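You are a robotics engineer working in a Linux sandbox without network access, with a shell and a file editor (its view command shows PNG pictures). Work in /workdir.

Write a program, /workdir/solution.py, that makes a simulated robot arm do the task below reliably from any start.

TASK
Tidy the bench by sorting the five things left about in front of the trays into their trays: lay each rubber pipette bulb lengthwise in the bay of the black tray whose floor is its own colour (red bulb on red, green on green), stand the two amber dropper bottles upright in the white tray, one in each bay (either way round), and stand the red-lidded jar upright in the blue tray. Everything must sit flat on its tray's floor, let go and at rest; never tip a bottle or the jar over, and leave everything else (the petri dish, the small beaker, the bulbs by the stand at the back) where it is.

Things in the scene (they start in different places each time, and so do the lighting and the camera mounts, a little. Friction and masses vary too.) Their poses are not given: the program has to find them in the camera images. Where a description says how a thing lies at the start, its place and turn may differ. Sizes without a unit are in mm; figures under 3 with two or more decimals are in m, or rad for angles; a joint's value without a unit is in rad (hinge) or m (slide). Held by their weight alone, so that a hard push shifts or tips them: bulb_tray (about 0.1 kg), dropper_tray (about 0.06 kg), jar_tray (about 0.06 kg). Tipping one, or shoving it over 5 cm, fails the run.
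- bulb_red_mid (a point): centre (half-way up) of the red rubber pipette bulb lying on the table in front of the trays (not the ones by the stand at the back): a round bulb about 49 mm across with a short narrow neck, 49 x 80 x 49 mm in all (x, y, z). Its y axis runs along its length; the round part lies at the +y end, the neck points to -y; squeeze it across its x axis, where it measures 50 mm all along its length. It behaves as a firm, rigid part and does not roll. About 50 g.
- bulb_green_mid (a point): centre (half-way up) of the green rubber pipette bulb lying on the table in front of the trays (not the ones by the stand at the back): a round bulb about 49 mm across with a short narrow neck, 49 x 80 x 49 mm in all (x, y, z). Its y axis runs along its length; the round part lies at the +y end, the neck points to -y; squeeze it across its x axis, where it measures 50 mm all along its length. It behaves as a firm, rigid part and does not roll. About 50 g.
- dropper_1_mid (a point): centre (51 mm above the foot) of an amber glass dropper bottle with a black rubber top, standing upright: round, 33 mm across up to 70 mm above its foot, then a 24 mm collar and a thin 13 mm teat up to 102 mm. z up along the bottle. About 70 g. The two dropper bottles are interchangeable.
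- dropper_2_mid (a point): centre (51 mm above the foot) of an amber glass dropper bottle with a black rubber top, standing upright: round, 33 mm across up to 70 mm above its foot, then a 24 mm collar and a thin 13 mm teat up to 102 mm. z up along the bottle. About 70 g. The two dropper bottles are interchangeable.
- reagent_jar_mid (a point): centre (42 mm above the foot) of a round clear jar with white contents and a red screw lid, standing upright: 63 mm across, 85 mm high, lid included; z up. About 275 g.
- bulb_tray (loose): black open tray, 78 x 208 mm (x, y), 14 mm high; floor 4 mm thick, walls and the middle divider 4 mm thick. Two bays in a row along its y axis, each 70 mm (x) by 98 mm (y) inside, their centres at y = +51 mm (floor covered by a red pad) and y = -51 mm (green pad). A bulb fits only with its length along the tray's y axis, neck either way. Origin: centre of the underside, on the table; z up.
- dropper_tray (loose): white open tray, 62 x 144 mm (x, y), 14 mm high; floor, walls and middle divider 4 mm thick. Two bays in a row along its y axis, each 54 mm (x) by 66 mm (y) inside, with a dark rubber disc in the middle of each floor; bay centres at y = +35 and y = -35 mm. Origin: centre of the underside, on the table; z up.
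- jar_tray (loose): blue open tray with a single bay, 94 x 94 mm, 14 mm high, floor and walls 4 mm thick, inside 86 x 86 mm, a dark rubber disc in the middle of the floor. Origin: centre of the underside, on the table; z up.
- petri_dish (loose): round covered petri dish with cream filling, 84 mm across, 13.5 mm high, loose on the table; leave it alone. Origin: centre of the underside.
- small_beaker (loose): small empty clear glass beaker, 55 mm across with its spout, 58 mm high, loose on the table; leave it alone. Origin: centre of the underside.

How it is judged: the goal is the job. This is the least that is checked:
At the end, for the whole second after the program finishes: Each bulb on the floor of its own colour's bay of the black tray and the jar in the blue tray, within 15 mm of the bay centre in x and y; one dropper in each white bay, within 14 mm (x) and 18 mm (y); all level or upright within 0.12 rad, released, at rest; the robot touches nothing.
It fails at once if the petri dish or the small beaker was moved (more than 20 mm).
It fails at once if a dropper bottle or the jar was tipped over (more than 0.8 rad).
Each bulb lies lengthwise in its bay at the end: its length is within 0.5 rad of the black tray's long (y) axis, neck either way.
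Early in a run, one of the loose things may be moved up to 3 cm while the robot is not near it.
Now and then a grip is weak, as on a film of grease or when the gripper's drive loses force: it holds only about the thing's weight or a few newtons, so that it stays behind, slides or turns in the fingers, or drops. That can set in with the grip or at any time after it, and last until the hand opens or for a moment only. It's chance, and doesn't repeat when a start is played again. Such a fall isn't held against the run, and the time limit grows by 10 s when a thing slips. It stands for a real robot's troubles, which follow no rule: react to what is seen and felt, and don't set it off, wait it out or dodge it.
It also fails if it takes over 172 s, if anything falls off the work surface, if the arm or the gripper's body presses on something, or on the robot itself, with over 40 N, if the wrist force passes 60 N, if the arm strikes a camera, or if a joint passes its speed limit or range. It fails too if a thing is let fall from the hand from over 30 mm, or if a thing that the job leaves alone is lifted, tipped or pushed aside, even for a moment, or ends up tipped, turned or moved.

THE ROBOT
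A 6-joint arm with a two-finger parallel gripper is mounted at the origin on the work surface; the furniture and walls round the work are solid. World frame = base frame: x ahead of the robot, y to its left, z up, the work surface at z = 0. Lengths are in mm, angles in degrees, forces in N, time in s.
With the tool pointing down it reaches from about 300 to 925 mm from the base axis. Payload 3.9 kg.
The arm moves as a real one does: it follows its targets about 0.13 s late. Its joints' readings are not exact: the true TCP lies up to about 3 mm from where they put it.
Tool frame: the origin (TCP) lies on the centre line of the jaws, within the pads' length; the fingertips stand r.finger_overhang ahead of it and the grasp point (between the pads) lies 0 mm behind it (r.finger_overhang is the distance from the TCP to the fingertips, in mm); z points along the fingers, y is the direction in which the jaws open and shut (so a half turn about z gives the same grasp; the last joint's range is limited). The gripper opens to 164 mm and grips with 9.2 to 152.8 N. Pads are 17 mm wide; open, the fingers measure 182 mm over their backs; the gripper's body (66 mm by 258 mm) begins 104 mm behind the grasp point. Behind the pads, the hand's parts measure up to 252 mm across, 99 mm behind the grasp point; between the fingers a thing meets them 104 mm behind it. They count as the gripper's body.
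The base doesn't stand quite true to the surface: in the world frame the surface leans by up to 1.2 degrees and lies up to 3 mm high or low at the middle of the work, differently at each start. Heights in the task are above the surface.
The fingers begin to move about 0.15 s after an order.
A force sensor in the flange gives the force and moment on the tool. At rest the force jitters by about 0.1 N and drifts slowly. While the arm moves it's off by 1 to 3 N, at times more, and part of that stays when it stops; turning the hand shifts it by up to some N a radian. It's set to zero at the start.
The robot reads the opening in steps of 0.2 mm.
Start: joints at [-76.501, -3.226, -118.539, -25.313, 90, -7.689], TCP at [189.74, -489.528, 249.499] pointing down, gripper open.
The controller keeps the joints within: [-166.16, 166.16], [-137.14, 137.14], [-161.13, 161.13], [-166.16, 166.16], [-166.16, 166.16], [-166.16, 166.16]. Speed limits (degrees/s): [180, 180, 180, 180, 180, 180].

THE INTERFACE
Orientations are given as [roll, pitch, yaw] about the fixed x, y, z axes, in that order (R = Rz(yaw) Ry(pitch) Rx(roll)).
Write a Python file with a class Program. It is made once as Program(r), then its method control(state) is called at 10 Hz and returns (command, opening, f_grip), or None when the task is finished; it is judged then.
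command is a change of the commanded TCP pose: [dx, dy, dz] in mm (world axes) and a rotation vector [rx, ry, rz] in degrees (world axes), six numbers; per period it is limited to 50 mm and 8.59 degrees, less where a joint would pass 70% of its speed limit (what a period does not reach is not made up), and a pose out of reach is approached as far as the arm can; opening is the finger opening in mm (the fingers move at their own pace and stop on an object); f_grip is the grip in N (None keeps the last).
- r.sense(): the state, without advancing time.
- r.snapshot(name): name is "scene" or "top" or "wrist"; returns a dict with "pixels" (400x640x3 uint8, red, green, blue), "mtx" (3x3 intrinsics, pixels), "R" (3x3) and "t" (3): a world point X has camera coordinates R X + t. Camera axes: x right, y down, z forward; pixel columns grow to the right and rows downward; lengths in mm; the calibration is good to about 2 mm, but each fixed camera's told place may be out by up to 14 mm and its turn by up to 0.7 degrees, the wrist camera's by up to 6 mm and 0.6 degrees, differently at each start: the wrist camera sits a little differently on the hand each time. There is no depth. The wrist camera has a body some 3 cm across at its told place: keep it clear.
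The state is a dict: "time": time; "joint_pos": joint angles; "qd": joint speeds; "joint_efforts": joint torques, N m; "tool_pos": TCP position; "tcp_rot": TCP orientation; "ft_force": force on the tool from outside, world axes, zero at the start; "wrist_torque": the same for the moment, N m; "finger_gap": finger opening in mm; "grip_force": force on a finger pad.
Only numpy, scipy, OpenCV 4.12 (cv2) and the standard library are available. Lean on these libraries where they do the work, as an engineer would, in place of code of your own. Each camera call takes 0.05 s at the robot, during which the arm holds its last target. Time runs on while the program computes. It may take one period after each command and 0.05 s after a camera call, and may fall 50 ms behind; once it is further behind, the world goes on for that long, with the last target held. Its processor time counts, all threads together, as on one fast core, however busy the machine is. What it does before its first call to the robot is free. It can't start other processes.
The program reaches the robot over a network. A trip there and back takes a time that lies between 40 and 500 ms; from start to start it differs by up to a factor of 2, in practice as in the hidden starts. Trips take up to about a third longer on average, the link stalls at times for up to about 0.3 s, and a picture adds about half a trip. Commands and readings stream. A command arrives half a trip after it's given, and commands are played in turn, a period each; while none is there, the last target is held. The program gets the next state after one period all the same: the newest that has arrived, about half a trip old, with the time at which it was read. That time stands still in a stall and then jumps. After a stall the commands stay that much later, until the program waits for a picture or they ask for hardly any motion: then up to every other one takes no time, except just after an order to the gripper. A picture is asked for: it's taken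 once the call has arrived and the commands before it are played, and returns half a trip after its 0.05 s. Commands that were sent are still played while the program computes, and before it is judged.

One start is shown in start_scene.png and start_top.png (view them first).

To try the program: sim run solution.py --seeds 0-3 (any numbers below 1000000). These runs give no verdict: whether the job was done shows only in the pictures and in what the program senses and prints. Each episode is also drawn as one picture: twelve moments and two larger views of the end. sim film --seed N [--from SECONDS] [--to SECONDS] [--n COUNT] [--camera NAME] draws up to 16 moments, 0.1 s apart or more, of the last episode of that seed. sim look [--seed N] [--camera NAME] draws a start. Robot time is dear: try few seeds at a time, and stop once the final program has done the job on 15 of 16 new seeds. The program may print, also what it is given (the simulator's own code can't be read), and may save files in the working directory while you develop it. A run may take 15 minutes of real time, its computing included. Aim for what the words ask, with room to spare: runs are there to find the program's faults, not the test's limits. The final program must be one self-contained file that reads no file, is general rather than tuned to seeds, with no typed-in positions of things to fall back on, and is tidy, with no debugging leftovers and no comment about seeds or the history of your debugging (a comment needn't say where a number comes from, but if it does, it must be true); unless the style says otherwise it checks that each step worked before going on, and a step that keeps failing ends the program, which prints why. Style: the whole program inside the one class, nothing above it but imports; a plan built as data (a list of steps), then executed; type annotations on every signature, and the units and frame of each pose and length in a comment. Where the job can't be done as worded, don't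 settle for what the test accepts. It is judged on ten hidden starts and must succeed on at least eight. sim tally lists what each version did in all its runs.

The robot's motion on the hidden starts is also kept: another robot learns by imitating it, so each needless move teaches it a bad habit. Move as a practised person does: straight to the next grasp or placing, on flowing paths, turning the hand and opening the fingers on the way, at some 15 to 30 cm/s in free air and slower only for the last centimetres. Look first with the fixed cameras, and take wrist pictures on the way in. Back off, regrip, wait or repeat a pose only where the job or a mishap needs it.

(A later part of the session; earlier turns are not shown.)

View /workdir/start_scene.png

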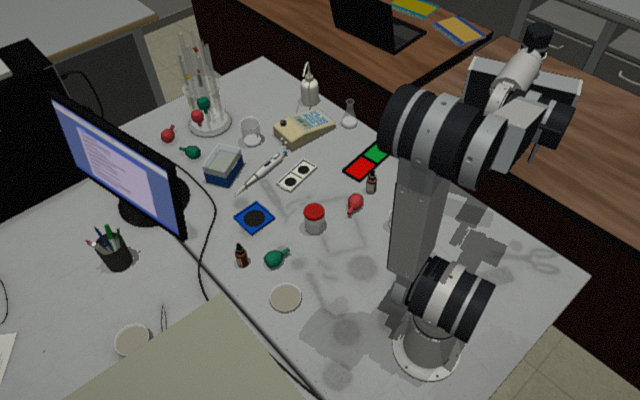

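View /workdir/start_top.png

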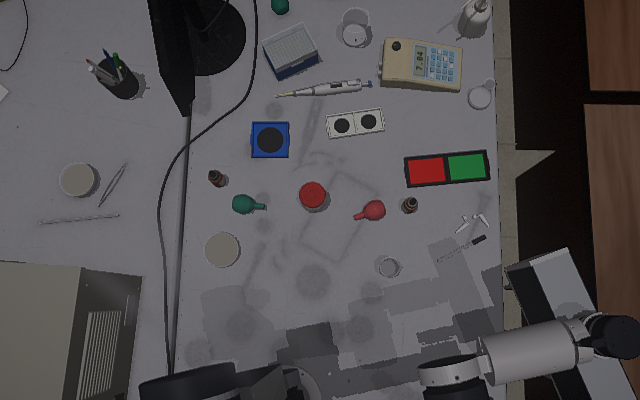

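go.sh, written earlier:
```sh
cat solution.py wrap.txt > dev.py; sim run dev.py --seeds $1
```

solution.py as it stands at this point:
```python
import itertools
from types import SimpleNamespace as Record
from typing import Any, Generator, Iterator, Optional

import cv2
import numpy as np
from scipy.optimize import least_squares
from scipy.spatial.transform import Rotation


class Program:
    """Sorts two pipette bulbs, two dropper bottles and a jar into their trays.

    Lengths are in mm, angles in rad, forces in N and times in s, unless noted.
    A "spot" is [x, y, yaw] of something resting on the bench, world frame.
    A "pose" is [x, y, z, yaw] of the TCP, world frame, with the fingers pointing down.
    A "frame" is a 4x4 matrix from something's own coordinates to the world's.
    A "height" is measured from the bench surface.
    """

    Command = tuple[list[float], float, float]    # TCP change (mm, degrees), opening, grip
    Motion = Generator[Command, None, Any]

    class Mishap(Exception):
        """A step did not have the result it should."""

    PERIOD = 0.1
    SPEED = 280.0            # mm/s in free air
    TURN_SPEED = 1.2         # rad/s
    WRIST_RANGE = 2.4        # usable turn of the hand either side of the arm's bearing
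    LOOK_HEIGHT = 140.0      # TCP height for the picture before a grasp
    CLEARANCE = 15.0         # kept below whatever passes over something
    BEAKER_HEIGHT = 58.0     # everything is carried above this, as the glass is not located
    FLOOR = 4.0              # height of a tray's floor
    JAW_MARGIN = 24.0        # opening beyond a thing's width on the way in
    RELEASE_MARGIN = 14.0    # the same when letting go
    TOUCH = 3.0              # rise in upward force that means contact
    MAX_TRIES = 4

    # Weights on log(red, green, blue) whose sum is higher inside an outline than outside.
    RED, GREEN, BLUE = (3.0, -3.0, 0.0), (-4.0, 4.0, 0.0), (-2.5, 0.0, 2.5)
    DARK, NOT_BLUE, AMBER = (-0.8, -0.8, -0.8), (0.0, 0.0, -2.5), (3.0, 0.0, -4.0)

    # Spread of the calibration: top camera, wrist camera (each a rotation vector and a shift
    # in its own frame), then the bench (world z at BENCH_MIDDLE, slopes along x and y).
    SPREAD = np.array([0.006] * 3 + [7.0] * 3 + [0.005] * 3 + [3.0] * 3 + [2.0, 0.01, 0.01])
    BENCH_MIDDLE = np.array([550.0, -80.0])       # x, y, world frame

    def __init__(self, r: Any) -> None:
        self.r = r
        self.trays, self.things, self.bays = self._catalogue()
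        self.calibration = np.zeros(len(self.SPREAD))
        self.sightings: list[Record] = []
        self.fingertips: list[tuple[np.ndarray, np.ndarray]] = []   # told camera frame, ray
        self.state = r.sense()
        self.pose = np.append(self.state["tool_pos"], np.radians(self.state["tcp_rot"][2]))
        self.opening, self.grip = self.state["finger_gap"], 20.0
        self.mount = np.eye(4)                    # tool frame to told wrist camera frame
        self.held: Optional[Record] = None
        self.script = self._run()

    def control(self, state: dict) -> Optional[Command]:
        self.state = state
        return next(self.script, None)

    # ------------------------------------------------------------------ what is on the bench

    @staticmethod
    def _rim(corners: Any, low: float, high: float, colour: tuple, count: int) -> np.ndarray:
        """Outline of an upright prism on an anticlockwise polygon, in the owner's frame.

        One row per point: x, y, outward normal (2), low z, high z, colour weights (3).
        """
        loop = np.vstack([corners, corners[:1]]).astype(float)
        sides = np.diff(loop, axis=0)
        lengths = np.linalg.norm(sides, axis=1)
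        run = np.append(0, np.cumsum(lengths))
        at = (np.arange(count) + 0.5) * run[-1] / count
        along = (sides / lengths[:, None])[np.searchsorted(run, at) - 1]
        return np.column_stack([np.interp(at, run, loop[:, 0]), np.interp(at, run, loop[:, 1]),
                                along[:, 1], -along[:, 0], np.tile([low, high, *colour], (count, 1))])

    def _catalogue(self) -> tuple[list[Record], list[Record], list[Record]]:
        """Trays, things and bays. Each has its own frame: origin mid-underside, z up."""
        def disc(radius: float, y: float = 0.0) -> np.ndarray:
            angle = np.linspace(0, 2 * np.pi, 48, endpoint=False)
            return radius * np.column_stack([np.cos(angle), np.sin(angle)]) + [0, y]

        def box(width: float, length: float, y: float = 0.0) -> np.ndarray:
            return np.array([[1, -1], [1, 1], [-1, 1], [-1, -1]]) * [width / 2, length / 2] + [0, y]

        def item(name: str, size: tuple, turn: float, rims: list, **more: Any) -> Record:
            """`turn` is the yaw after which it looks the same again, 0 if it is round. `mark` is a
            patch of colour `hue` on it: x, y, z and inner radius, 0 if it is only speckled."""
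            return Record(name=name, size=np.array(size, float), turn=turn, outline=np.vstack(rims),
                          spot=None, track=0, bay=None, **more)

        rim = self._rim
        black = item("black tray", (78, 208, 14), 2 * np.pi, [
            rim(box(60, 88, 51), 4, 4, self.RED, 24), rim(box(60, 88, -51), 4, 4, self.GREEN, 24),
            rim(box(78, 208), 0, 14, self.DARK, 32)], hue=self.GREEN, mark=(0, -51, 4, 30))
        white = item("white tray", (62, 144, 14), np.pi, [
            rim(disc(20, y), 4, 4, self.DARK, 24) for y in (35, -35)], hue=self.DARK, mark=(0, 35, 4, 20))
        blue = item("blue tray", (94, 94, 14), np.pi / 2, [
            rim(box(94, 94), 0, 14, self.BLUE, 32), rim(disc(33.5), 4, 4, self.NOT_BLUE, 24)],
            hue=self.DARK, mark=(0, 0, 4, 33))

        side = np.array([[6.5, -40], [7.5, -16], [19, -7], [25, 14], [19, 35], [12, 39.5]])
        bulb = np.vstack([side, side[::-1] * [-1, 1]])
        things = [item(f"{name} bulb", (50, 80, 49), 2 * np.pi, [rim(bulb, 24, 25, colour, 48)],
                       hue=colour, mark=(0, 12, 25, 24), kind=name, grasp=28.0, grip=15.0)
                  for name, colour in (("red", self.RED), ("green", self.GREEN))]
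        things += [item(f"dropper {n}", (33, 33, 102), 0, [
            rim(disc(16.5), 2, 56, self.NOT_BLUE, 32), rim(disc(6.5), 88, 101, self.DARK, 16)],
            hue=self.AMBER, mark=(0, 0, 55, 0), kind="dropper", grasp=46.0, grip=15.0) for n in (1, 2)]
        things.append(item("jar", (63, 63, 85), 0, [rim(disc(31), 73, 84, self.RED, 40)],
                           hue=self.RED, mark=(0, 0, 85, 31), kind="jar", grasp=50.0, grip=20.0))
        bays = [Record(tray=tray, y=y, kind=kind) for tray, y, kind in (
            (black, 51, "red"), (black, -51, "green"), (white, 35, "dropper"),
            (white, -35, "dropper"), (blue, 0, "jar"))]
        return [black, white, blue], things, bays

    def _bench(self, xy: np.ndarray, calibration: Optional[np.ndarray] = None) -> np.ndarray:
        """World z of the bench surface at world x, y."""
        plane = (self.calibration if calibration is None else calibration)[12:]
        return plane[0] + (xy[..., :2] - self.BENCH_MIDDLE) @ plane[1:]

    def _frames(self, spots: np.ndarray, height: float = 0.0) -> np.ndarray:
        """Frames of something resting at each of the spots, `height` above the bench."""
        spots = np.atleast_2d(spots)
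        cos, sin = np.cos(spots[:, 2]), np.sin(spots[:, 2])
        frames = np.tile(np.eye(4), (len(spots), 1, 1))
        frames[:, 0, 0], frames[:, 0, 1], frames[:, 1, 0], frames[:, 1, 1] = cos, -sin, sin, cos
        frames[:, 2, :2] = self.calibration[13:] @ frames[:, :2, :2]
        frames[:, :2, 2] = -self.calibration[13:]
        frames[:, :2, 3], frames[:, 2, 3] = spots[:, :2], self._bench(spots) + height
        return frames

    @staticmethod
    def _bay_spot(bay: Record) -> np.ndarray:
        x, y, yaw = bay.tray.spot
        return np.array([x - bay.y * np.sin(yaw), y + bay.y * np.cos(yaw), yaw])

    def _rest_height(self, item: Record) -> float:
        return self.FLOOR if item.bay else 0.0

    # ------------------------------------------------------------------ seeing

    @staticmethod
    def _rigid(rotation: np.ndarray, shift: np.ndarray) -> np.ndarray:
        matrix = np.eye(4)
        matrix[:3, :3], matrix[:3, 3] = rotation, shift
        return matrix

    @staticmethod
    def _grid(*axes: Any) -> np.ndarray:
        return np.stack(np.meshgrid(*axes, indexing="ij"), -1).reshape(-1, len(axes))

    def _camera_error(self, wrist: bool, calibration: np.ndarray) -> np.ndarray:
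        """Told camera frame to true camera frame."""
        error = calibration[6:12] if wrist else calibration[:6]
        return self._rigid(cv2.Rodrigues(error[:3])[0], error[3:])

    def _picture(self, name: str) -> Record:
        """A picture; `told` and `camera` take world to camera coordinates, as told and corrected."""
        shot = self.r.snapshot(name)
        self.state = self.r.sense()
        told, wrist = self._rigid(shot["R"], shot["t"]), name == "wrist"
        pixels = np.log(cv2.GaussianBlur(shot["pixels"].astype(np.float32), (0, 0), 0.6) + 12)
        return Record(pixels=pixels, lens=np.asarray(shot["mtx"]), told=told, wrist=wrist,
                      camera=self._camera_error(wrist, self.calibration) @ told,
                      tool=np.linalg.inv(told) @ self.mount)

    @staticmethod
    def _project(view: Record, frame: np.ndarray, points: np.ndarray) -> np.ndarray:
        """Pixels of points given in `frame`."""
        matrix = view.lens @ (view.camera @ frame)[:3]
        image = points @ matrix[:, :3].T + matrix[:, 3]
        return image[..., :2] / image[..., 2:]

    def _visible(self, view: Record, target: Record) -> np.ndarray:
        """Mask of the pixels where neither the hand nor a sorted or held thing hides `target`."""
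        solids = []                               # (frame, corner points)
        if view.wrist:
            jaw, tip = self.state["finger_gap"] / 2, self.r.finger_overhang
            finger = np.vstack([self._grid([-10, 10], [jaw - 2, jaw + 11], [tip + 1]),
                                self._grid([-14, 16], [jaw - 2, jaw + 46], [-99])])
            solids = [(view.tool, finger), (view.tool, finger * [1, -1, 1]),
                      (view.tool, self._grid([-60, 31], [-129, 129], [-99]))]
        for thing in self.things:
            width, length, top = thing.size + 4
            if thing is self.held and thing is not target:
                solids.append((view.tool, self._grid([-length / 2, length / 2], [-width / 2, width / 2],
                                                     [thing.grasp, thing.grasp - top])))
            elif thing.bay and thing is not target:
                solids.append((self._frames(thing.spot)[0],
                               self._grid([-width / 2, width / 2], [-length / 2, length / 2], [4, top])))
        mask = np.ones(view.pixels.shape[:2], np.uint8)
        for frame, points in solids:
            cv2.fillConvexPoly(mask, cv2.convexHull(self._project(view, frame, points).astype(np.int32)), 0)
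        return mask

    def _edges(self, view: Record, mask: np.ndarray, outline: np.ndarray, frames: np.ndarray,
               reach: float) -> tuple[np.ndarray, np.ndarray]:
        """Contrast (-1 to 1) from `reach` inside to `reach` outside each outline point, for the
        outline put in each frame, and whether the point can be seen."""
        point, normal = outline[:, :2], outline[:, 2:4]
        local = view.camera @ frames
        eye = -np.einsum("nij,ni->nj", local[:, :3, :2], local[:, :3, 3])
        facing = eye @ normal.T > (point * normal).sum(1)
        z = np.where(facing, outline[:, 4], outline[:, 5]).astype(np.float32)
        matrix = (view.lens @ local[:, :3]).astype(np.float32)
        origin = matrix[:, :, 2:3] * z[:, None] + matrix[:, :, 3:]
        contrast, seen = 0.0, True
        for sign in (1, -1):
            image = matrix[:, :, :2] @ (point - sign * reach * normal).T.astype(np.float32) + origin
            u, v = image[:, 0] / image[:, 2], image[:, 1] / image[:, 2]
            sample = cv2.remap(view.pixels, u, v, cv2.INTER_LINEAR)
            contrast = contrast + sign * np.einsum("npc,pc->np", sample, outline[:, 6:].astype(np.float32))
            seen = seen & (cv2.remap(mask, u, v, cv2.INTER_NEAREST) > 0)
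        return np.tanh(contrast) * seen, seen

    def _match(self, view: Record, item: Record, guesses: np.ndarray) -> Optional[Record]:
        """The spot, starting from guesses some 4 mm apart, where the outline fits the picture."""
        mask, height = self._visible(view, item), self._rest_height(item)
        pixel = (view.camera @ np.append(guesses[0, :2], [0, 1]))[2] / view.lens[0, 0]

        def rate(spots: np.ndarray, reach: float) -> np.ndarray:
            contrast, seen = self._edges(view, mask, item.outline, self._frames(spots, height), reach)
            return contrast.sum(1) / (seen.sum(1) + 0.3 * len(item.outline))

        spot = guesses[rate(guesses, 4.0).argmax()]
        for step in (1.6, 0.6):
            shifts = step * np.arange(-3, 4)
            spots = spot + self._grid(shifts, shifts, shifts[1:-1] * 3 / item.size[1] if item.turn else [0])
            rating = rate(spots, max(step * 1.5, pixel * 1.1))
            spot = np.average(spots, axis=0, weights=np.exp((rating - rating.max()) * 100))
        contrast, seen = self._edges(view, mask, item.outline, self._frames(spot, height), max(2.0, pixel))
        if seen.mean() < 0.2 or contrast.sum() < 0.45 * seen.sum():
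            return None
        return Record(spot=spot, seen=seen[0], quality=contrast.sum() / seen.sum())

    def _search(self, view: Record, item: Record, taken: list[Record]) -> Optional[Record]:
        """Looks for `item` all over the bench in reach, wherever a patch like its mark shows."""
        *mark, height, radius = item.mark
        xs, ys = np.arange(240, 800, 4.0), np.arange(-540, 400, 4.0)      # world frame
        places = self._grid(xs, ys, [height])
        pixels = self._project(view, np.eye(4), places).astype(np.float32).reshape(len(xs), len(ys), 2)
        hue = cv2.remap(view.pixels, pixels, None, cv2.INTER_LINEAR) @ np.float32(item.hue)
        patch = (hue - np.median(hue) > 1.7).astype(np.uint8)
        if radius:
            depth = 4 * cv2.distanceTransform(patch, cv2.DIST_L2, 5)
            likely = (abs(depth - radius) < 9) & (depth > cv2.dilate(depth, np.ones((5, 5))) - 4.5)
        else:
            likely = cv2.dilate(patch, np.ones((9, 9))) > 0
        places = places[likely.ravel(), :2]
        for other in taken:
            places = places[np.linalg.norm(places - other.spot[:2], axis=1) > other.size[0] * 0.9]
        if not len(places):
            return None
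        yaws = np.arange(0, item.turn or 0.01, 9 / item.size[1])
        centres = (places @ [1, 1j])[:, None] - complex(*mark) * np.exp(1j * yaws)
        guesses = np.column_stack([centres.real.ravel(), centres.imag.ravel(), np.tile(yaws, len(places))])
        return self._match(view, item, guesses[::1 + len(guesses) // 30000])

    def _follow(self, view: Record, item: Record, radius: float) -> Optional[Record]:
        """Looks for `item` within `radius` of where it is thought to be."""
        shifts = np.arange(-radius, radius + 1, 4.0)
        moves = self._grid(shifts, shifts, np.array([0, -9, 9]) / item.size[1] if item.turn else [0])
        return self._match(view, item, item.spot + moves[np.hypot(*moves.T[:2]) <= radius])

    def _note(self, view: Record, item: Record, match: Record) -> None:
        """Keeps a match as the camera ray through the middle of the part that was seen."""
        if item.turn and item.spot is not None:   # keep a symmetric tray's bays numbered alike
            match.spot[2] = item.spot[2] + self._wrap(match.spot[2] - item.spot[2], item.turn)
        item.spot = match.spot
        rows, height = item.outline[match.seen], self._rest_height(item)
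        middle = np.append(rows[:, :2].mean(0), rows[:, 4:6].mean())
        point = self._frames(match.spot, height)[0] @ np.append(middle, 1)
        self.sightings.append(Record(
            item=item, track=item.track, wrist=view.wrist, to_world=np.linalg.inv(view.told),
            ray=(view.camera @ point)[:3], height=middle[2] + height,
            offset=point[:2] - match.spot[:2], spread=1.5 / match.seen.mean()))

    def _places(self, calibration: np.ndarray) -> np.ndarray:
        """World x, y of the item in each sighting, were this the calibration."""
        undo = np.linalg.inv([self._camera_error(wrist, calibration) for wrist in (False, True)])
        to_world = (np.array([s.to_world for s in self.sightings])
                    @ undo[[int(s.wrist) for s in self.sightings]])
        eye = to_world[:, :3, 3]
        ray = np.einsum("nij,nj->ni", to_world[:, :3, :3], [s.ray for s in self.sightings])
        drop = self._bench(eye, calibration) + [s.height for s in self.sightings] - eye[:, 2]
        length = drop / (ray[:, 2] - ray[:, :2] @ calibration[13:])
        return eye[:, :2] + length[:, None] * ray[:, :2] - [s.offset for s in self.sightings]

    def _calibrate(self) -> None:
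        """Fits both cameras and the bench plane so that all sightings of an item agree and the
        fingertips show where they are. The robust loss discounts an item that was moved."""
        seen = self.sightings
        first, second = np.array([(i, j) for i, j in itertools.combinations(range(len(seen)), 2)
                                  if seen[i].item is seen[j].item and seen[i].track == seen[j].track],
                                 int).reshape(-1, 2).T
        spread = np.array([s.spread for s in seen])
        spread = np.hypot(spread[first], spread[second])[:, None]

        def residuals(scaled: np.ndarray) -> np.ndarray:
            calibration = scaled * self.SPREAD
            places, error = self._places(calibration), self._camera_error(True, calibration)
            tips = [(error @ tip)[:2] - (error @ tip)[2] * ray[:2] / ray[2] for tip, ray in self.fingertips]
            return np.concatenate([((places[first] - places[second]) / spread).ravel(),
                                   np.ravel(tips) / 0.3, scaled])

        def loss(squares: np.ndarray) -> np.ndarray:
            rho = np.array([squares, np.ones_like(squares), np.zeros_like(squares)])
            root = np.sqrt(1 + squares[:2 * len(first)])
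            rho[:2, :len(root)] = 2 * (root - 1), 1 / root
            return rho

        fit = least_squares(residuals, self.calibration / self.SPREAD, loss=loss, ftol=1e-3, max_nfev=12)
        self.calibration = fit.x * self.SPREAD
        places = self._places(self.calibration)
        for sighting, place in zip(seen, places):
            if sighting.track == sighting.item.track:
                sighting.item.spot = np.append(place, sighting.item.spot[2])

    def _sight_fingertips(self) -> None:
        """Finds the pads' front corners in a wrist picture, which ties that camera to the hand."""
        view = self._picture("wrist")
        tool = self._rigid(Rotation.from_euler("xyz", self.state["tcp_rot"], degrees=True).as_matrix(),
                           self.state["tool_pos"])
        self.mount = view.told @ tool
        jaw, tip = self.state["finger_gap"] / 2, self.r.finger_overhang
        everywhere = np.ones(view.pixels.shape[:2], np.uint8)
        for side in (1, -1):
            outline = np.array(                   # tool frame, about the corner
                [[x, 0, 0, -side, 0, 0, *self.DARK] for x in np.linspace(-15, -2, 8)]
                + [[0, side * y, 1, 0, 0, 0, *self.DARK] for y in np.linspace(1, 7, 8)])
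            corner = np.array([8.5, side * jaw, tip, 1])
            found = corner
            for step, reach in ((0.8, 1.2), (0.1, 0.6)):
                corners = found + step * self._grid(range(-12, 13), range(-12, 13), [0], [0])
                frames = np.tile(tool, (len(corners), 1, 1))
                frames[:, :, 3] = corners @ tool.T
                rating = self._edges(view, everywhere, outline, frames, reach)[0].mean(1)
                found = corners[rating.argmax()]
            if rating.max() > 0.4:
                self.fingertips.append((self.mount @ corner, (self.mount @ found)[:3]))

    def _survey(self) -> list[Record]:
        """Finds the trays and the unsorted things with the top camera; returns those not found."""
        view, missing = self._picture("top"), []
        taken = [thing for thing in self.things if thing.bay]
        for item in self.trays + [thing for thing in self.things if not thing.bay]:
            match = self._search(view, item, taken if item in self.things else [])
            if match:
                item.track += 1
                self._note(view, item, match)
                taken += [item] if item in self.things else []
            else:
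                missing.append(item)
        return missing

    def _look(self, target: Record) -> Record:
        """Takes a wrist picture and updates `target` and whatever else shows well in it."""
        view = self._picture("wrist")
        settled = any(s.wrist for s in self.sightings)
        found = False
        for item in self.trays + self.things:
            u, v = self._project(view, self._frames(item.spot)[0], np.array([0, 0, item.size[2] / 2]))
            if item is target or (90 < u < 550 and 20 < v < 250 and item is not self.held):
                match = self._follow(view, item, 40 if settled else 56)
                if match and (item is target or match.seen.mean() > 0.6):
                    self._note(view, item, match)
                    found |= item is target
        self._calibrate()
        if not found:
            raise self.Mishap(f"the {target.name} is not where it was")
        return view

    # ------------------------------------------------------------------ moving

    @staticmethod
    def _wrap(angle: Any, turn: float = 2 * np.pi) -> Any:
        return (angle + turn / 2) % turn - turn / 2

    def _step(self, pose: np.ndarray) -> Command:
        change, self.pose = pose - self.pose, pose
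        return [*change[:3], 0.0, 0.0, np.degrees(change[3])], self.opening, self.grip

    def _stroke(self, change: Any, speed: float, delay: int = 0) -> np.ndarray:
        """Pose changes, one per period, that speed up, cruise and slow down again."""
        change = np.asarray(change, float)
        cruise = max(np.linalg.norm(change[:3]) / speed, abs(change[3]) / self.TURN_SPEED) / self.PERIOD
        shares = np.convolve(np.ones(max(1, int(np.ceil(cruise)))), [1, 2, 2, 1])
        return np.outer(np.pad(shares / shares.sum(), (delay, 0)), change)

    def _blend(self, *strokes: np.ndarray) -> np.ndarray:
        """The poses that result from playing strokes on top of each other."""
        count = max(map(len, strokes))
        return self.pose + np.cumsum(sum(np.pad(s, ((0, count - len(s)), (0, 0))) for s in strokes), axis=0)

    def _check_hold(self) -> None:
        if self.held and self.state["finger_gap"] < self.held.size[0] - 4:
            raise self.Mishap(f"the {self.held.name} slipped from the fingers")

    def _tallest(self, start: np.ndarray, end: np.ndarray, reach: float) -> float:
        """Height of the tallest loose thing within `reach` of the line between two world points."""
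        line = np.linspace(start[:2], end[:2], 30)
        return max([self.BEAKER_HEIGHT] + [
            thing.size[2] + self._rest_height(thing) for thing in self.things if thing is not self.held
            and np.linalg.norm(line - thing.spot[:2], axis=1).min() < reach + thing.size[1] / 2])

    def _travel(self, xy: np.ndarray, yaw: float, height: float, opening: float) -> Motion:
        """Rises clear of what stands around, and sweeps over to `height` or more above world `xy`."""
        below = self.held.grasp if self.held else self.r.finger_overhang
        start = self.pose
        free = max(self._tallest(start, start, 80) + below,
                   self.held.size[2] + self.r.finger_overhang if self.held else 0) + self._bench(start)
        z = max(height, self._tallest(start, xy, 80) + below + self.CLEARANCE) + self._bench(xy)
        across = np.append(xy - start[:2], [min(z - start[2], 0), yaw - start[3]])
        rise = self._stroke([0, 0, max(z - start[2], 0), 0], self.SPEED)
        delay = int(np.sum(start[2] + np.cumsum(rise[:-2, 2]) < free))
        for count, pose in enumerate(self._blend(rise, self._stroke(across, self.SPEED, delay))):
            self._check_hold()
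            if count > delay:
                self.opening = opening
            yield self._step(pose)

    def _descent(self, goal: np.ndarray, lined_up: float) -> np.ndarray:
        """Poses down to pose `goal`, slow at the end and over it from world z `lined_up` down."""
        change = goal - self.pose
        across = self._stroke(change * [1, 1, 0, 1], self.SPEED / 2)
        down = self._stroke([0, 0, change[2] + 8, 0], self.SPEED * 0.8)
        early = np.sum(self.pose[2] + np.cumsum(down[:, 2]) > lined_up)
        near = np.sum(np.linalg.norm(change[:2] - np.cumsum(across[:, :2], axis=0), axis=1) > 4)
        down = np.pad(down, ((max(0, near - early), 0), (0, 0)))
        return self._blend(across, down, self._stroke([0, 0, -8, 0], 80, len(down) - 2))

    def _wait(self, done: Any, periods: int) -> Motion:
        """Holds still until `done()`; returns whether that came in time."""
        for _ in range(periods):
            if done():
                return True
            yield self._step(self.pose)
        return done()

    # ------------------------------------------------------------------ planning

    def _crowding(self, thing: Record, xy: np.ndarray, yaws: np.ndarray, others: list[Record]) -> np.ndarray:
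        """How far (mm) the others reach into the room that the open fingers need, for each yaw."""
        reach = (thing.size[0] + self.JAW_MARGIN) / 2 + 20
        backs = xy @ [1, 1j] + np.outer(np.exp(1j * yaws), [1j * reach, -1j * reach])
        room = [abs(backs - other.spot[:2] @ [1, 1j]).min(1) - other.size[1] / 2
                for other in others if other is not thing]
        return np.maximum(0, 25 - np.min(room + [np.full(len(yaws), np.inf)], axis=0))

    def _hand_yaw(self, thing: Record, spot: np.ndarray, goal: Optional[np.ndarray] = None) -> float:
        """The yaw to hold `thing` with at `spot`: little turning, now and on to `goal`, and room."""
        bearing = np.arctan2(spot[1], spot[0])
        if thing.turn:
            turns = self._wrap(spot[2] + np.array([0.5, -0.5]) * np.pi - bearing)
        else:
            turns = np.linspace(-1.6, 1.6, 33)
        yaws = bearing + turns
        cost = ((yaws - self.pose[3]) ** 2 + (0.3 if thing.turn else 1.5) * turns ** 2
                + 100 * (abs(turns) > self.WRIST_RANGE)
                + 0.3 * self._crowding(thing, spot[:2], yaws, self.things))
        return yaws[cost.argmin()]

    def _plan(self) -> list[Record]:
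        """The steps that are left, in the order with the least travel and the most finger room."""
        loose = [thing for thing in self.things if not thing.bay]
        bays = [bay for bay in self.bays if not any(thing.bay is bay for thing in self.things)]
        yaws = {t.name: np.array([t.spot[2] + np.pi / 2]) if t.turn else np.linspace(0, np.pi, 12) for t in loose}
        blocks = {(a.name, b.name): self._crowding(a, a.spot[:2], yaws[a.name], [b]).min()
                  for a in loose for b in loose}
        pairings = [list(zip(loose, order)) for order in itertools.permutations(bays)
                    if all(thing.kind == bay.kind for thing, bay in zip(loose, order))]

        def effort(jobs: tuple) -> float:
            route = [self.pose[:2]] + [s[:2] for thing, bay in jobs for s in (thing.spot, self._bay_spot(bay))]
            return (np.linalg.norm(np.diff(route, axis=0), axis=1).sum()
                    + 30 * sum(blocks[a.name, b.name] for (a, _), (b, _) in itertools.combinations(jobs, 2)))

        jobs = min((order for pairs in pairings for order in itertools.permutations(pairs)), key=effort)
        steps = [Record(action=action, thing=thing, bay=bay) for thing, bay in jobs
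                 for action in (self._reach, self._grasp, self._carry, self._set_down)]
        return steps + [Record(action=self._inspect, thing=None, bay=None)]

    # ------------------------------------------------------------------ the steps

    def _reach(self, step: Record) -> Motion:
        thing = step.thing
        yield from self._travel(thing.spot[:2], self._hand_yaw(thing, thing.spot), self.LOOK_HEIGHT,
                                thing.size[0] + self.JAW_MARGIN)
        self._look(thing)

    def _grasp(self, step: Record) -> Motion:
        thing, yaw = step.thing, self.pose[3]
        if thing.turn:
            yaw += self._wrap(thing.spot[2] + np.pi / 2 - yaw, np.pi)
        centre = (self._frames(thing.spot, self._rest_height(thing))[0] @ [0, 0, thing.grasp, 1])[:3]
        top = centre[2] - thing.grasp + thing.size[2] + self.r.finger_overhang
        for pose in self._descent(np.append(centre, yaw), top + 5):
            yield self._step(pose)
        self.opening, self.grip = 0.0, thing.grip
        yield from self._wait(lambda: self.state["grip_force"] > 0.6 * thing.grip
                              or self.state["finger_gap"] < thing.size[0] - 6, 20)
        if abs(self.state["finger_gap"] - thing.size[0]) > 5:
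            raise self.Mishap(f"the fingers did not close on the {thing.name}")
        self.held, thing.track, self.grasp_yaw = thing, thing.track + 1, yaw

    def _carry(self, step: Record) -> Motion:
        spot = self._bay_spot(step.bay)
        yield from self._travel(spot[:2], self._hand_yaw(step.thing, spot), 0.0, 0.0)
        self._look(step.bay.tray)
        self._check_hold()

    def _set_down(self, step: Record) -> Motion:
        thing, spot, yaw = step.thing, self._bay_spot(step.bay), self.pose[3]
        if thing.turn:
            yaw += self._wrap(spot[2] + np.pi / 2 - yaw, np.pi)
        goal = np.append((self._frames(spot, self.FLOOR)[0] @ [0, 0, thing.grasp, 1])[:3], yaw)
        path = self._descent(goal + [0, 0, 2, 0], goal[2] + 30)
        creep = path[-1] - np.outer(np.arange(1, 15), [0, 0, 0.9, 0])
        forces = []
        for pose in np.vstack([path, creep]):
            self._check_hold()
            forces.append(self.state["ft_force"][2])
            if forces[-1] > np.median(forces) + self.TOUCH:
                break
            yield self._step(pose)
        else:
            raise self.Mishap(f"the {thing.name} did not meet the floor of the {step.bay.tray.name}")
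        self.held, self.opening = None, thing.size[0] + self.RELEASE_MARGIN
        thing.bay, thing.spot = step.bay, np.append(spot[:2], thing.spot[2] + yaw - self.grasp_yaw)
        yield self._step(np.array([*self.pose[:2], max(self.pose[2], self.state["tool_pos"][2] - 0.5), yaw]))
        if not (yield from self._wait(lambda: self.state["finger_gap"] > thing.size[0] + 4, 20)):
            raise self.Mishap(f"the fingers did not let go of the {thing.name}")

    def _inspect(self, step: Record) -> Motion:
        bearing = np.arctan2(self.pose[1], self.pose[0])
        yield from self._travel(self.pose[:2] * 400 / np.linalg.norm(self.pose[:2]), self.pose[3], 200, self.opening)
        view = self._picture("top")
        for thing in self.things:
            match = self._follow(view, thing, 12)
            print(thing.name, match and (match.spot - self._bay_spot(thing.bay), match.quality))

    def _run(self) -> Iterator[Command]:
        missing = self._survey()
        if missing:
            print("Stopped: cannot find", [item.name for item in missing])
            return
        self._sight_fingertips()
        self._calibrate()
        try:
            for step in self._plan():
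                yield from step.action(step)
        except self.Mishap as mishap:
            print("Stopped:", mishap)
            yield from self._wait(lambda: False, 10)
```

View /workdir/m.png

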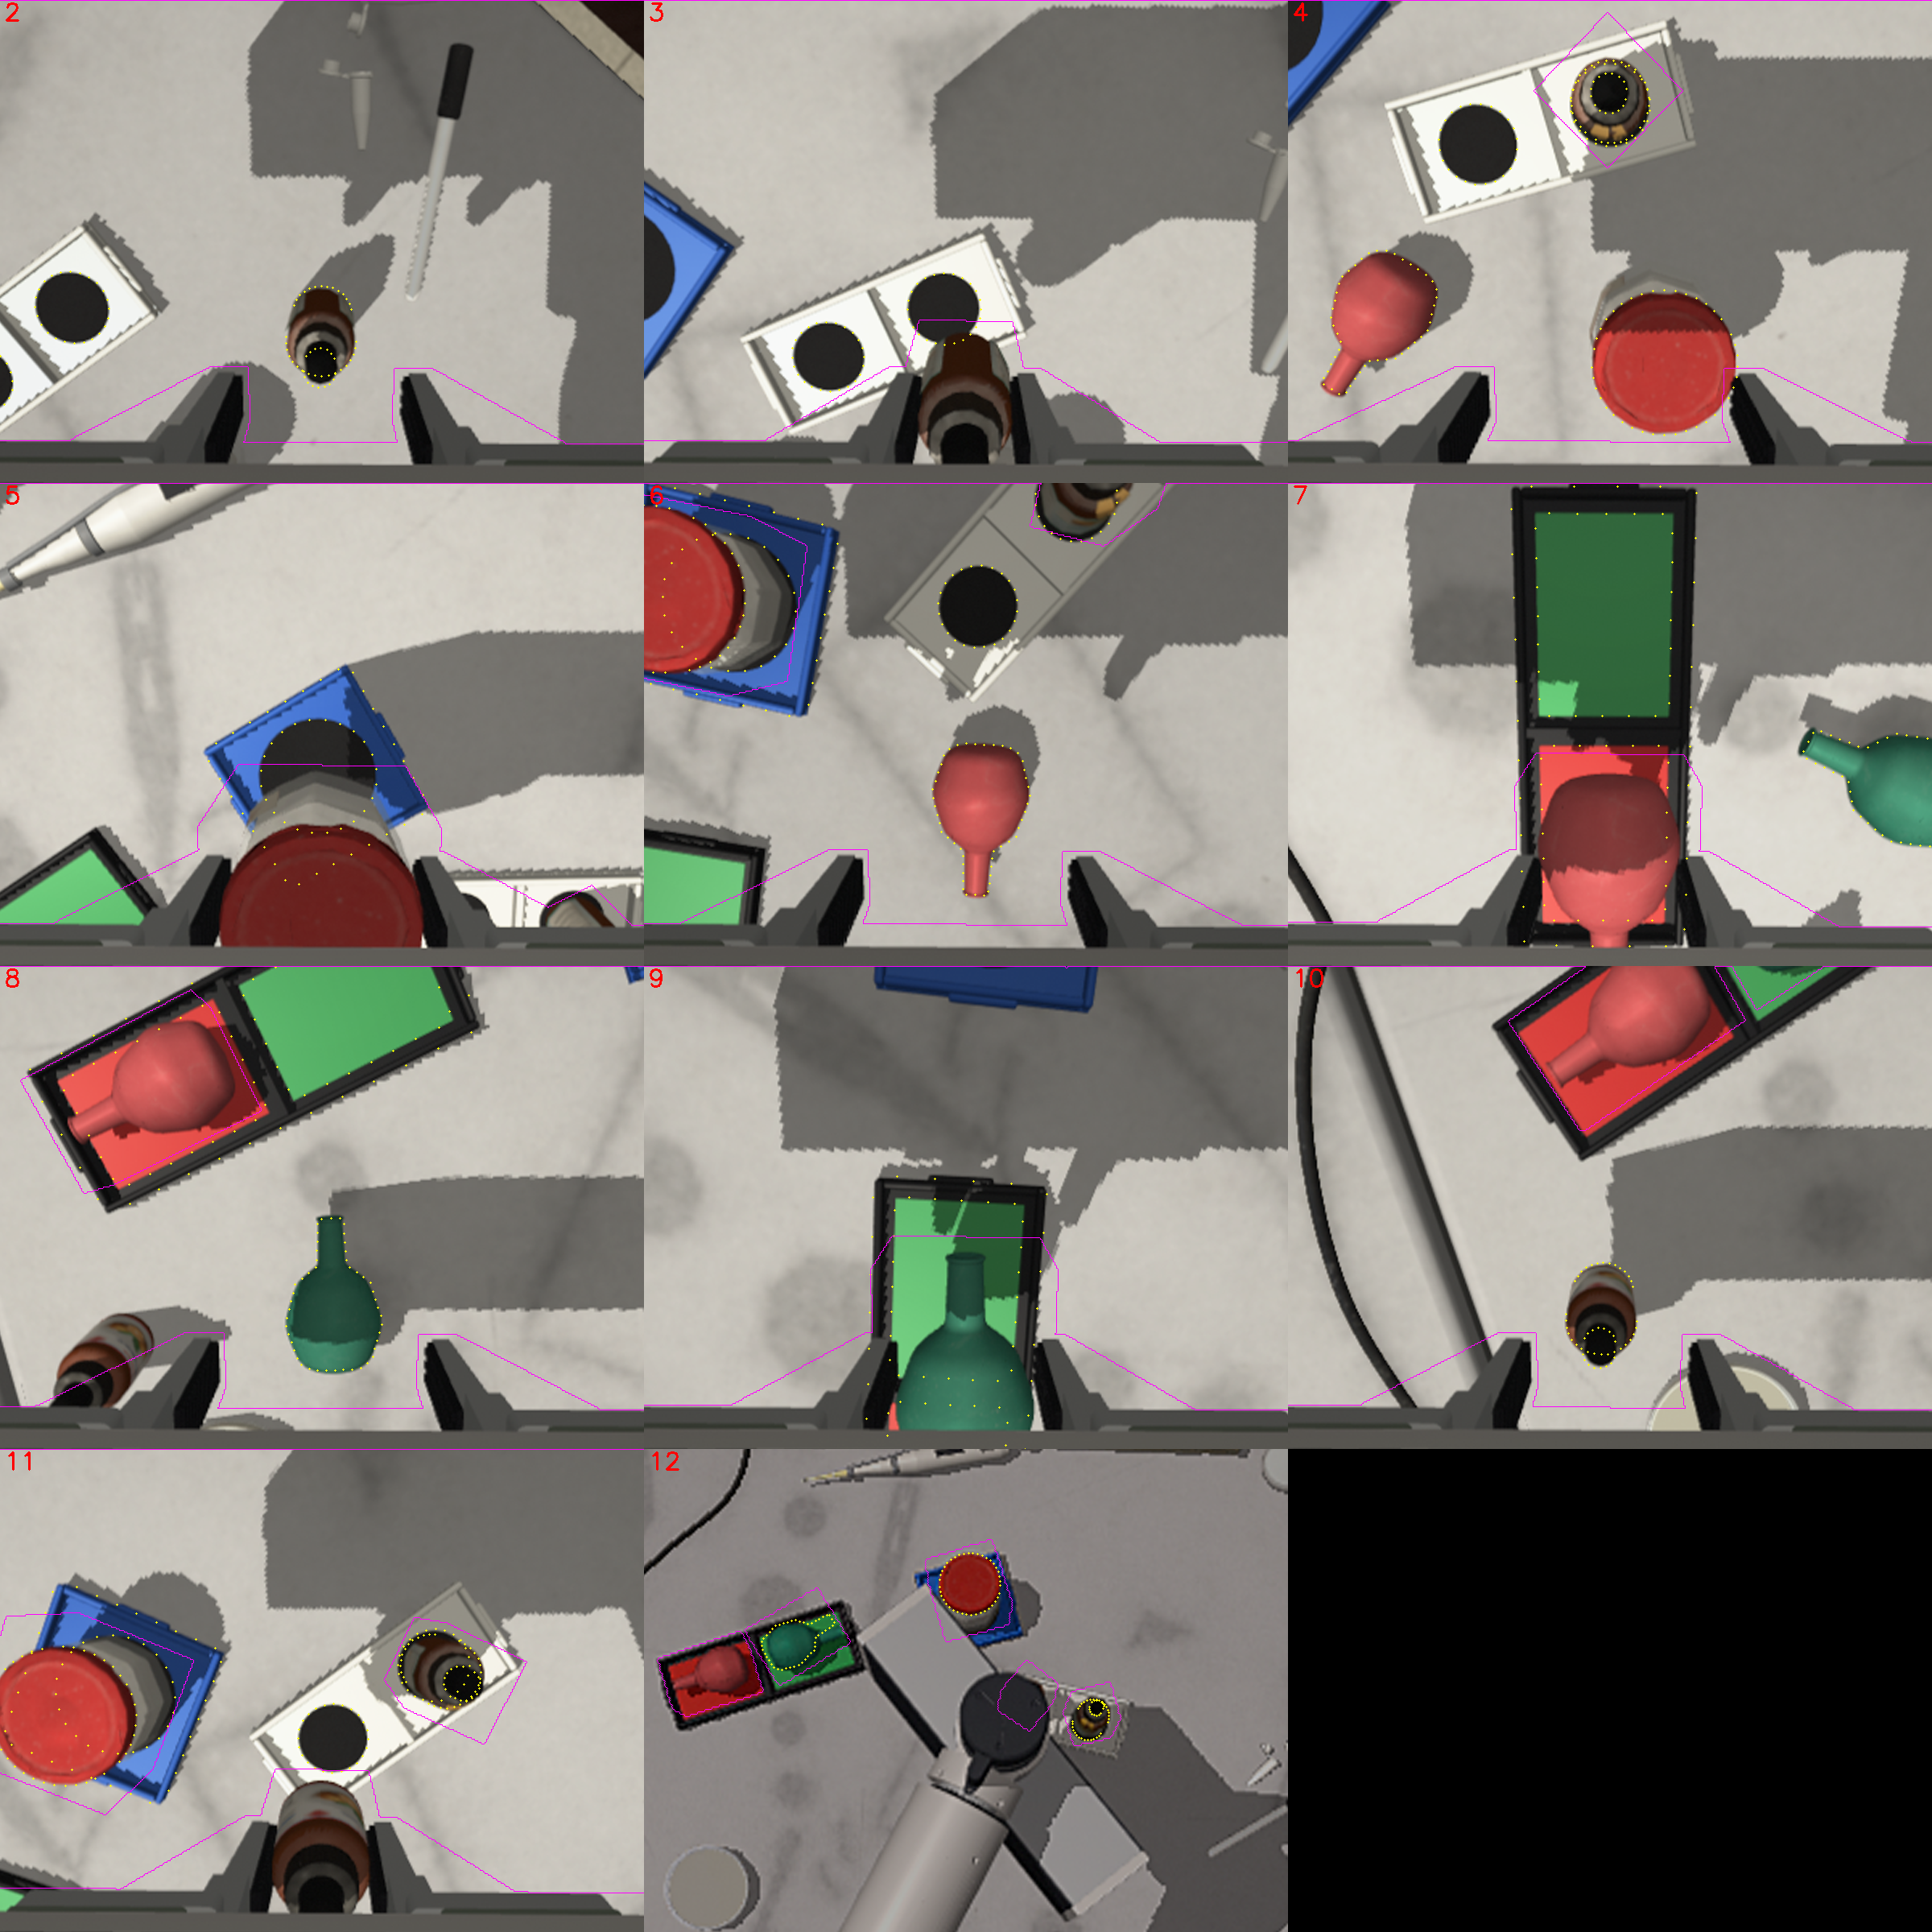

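```bash
cd /workdir; python3 - <<'E'
s=open('solution.py').read()
def rep(a,b,n=1):
    global s
    assert s.count(a)>=1,a
    s=s.replace(a,b)
rep('''    DARK, NOT_BLUE, AMBER''','''    RED_ON_PAD, GREEN_ON_PAD = (-5.0, 2.5, 2.5), (0.0, -5.0, 5.0)
    DARK, NOT_BLUE, AMBER''')
rep('''                       hue=colour, mark=(0, 12, 25, 24), kind=name, grasp=28.0, grip=15.0)
                  for name, colour in (("red", self.RED), ("green", self.GREEN))]''','''                       hue=colour, mark=(0, 12, 25, 24), kind=name, grasp=28.0,
                       on_pad=rim(bulb, 24, 25, on_pad, 48))
                  for name, colour, on_pad in (("red", self.RED, self.RED_ON_PAD),
                                               ("green", self.GREEN, self.GREEN_ON_PAD))]''')
rep(', grip=15.0','');rep(', grip=20.0','')
rep('''                          spot=None, track=0, bay=None, **more)''','''                          spot=None, track=0, bay=None, confirmed=False, **more)''')
rep('self.opening, self.grip = self.state["finger_gap"], 20.0','self.opening = self.state["finger_gap"]')
rep('self.opening, self.grip = 0.0, thing.grip','self.opening = 0.0')
rep('thing.grip','self.GRIP'); rep('self.opening, self.grip\n','self.opening, self.GRIP\n')
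rep('    TOUCH = 3.0','    GRIP = 12.0              # light enough that a thing slides before the wrist is overloaded\n    TOUCH = 3.0')
rep('FLOOR = 4.0              # height of a tray\'s floor','FLOOR = 5.0              # height of a tray\'s floor with its pad')
rep('''        mask, height = self._visible(view, item), self._rest_height(item)
''','''        mask, height = self._visible(view, item), self._rest_height(item)
        outline = getattr(item, "on_pad", item.outline) if item.bay else item.outline
''')
rep('self._edges(view, mask, item.outline,','self._edges(view, mask, outline,')
rep('0.3 * len(item.outline)','0.3 * len(outline)')
rep('seen.mean() < 0.2 or','seen.mean() < 0.12 or')
rep('''        hue = cv2.remap(view.pixels, pixels, None, cv2.INTER_LINEAR) @ np.float32(item.hue)
        patch = (hue - np.median(hue) > 1.7).astype(np.uint8)
''','''        hue = cv2.remap(view.pixels, pixels, None, cv2.INTER_LINEAR) @ np.float32(item.hue)
        shown = cv2.remap(self._visible(view, item), pixels, None, cv2.INTER_NEAREST) > 0
        patch = (shown & (hue - np.median(hue[shown]) > 1.7)).astype(np.uint8)
''')
rep('''        item.spot = match.spot
''','''        item.spot = match.spot
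        if item.bay:
            item.confirmed = self._in_bay(item)
''')
rep('''    def _rest_height(''','''    def _in_bay(self, thing: Record) -> bool:
        """Whether `thing` is near enough the middle of its bay to be clear of the walls."""
        bay = self._bay_spot(thing.bay)
        offset = complex(*(thing.spot - bay)[:2]) * np.exp(-1j * bay[2])
        askew = abs(self._wrap(thing.spot[2] - bay[2], np.pi)) if thing.turn else 0.0
        return max(abs(offset.real), abs(offset.imag)) < 11 and askew < 0.3

    def _rest_height(''')
i=s.index('    def _survey('); j=s.index('    # ------------------------------------------------------------------ moving')
s=s[:i]+'''    def _survey(self, camera: str, items: list[Record]) -> list[Record]:
        """Searches one picture for the items; returns those that it does not show."""
        view, missing = self._picture(camera), list(items)
        for item in items:
            taken = [t for t in self.things if item in self.things and not any(t is m for m in missing)]
            match = self._search(view, item, taken)
            if match and match.quality > 0.65 and match.seen.mean() > 0.5:
                item.track += 1
                self._note(view, item, match)
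                missing = [m for m in missing if m is not item]
        return missing

    def _look(self, camera: str, target: Optional[Record] = None) -> Record:
        """Takes a picture and updates `target` and whatever else shows well in it."""
        view = self._picture(camera)
        radius = 40 if any(s.wrist for s in self.sightings) else 56
        found = target is None
        for item in self.trays + self.things:
            u, v = self._project(view, self._frames(item.spot)[0], np.array([0, 0, item.size[2] / 2]))
            if item is target or (70 < u < 570 and 10 < v < 260 and item is not self.held):
                match = self._follow(view, item, radius)
                if match and (item is target or (match.seen.mean() > 0.6 and match.quality > 0.6)):
                    self._note(view, item, match)
                    found |= item is target
        self._calibrate()
        if not found:
            raise self.Mishap(f"the {target.name} is not where it was")
        return view

'''+s[j:]
rep('self._look(thing)','self._look("wrist", thing)'); rep('self._look(step.bay.tray)','self._look("wrist", step.bay.tray)')
rep('goal + [0, 0, 2, 0]','goal + [0, 0, 3, 0]'); rep('np.arange(1, 15), [0, 0, 0.9, 0]','np.arange(1, 20), [0, 0, 0.7, 0]')
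rep('''        self.held, self.opening = None, thing.size[0] + self.RELEASE_MARGIN
''','''        print("touch", thing.name, round(self.state["tool_pos"][2] - goal[2], 1), round(self.state["finger_gap"], 1))
        self.held, self.opening = None, thing.size[0] + self.RELEASE_MARGIN
''')
i=s.index('    def _inspect(')
s=s[:i]+'''    def _withdraw(self) -> Motion:
        """Draws the hand back towards the base, out of the top camera's view of the trays."""
        bearing = np.arctan2(self.pose[1], self.pose[0])
        yield from self._travel(390 * np.array([np.cos(bearing), np.sin(bearing)]), bearing, 190, self.opening)

    def _inspect(self, step: Record) -> Motion:
        yield from self._withdraw()
        for camera in ("top", "wrist"):
            if not all(thing.confirmed for thing in self.things):
                self._look(camera)
        for thing in self.things:
            if not thing.confirmed:
                print("extra look", thing.name)
                step.thing = thing
                yield from self._reach(step)
                if not thing.confirmed:
                    raise self.Mishap(f"the {thing.name} is not in its bay")
            print(thing.name, thing.spot - self._bay_spot(thing.bay))

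    def _recover(self, thing: Record) -> Motion:
        """Finds `thing` again after a mishap, with as little moving as it takes."""
        self.held, thing.bay = None, None
        yield from self._travel(self.pose[:2], self.pose[3], self.LOOK_HEIGHT, thing.size[0] + self.JAW_MARGIN)
        yield from self._wait(lambda: False, 5)
        if self._survey("wrist", [thing]) and self._survey("top", [thing]):
            yield from self._withdraw()
            if self._survey("top", [thing]) and self._survey("wrist", [thing]):
                raise self.Mishap(f"the {thing.name} cannot be found")

    def _run(self) -> Iterator[Command]:
        missing = self._survey("top", self.trays + self.things)
        if missing:
            print("Stopped: cannot find", [item.name for item in missing])
            return
        self._sight_fingertips()
        self._calibrate()
        steps, failures = self._plan(), {}
        while steps:
            step = steps.pop(0)
            try:
                yield from step.action(step)
            except self.Mishap as mishap:
                print(f"{self.state['time']:.1f} s: {mishap}")
                failures[step.thing.name] = failures.get(step.thing.name, 0) + 1
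                if failures[step.thing.name] >= self.MAX_TRIES:
                    print("Stopped: it keeps failing")
                    return
                try:
                    yield from self._recover(step.thing)
                except self.Mishap as mishap:
                    print("Stopped:", mishap)
                    return
                steps = self._plan()
'''
open('solution.py','w').write(s)
E
bash go.sh 3-8
```

```text
seed 3: ran (39.13 s, 0.19 s of it while the program computed)
  peaks (forces smoothed over 0.04 s; joint_speed as a share of its limit): {'wrist_N': 20.76, 'joint_speed': 0.32}
  printed:
    touch green bulb 5.9 49.3
    touch red bulb 3.0 49.3
    touch jar 4.1 65.1
    touch dropper 1 0.2 32.1
    touch dropper 2 1.1 31.9
    red bulb [-0.6  0.3  0.1]
    green bulb [3.  1.4 0.1]
    dropper 1 [-1.7  1.4 -0.5]
    dropper 2 [-1.6  2.2 -0.3]
    jar [2.2 1.6 0.3]
    tag 90779 tips [array([-1.7, -1.7]), array([ 2.7, -2.4])] cal [ 0.   0.3 -0.1  4.9  1.9  0.4 -0.1 -0.1 -0.2  0.1  1.2 -5.6 -1.2  0.3  0. ]
seed 4: ran (43.44 s, 0.19 s of it while the program computed)
  peaks (forces smoothed over 0.04 s; joint_speed as a share of its limit): {'wrist_N': 19.36, 'joint_speed': 0.47}
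  printed:
    touch dropper 2 -2.8 32.1
    touch red bulb -2.5 49.0
    touch dropper 1 -1.5 32.3
    touch green bulb -1.8 49.0
    touch jar 0.8 65.3
    red bulb [0.7 2.2 6.3]
    green bulb [-0.6 -0.4  6.3]
    dropper 1 [-0.9  1.2 -0.3]
    dropper 2 [-2.3  1.4  0.1]
    jar [ 1.2 -0.2 -0.6]
    tag 57299 tips [array([0.8, 1.8]), array([-0.5,  0.4])] cal [-0.3 -0.   0.5 -1.9  5.5  7.9  0.1 -0.1 -0.3  0.1 -0.5  1.6 -1.5 -0.4 -0.1]
seed 5: ran (44.03 s, 0.17 s of it while the program computed)
  peaks (forces smoothed over 0.04 s; joint_speed as a share of its limit): {'wrist_N': 19.8, 'joint_speed': 0.3}
  printed:
    touch red bulb 5.8 49.0
    touch dropper 2 -4.1 31.9
    touch dropper 1 -0.6 32.1
    touch green bulb 0.7 49.0
    touch jar -1.5 62.7
    red bulb [-1.3 -0.8  0.1]
    green bulb [-0.3  0.   3.1]
    dropper 1 [-1.7  0.5 -3. ]
    dropper 2 [-1.8  0.2 -2.8]
    jar [ 1.2 -0.5 -1.6]
    tag 94926 tips [array([-1.9,  3.5]), array([-1.3,  3.9])] cal [-0.1  0.1  0.4  0.4  1.5  7.2  0.1  0.   0.2  1.6 -3.4 -1.5 -2.8 -0.4  0.8]
seed 6: ran (14.43 s, 0.11 s of it while the program computed)
  peaks (forces smoothed over 0.04 s; joint_speed as a share of its limit): {'wrist_N': 3.66, 'joint_speed': 0.48}
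  printed:
    9.0 s: the red bulb did not meet the floor of the black tray
    Stopped: the red bulb cannot be found
    tag 34849 tips [array([-4.3, -2.6]), array([ 1. , -3.8])] cal [ 0.1  0.1 -0.1  1.9 -0.5 -3.9 -0.1  0.  -0.3  1.6  2.3 -6.7  0.3  0.1 -0. ]
seed 7: stopped at 15.02 s: the arm or the gripper's body pressed on something with over 40 N (gripper body/arm wrist3 on monitor_c1) (15.02 s, 0.12 s of it while the program computed)
  peaks (forces smoothed over 0.04 s; joint_speed as a share of its limit): {'wrist_N': 41.62, 'joint_speed': 0.38}
  printed:
    touch dropper 2 0.3 31.7
    touch dropper 1 115.9 31.7
seed 8: ran (45.1 s, 0.17 s of it while the program computed)
  peaks (forces smoothed over 0.04 s; joint_speed as a share of its limit): {'wrist_N': 18.65, 'joint_speed': 0.37}
  printed:
    touch red bulb -2.3 49.0
    touch green bulb 6.0 49.0
    touch jar -0.7 62.3
    touch dropper 2 -0.4 32.3
    touch dropper 1 -0.5 32.1
    red bulb [-1.9  0.4 -3.2]
    green bulb [ 0.4  0.4 -3.2]
    dropper 1 [-1.1 -1.3 -0.4]
    dropper 2 [-2.8  0.4 -0.5]
    jar [ 2.7 -0.6 -1.6]
    tag 49908 tips [array([-0.2, -3.5]), array([ 3.5, -2.7])] cal [-0.1  0.2  0.2  3.8 -0.4  0.1 -0.2 -0.   0.3 -1.3  2.  -4.3 -1.4 -0.3 -0. ]
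seed 3 drawn, picture: /workdir/pics/film_11_3.png
seed 4 drawn, picture: /workdir/pics/film_11_4.png
seed 5 drawn, picture: /workdir/pics/film_11_5.png
seed 6 drawn, picture: /workdir/pics/film_11_6.png
seed 7 drawn, picture: /workdir/pics/film_11_7.png
seed 8 drawn, picture: /workdir/pics/film_11_8.png
6 run
```

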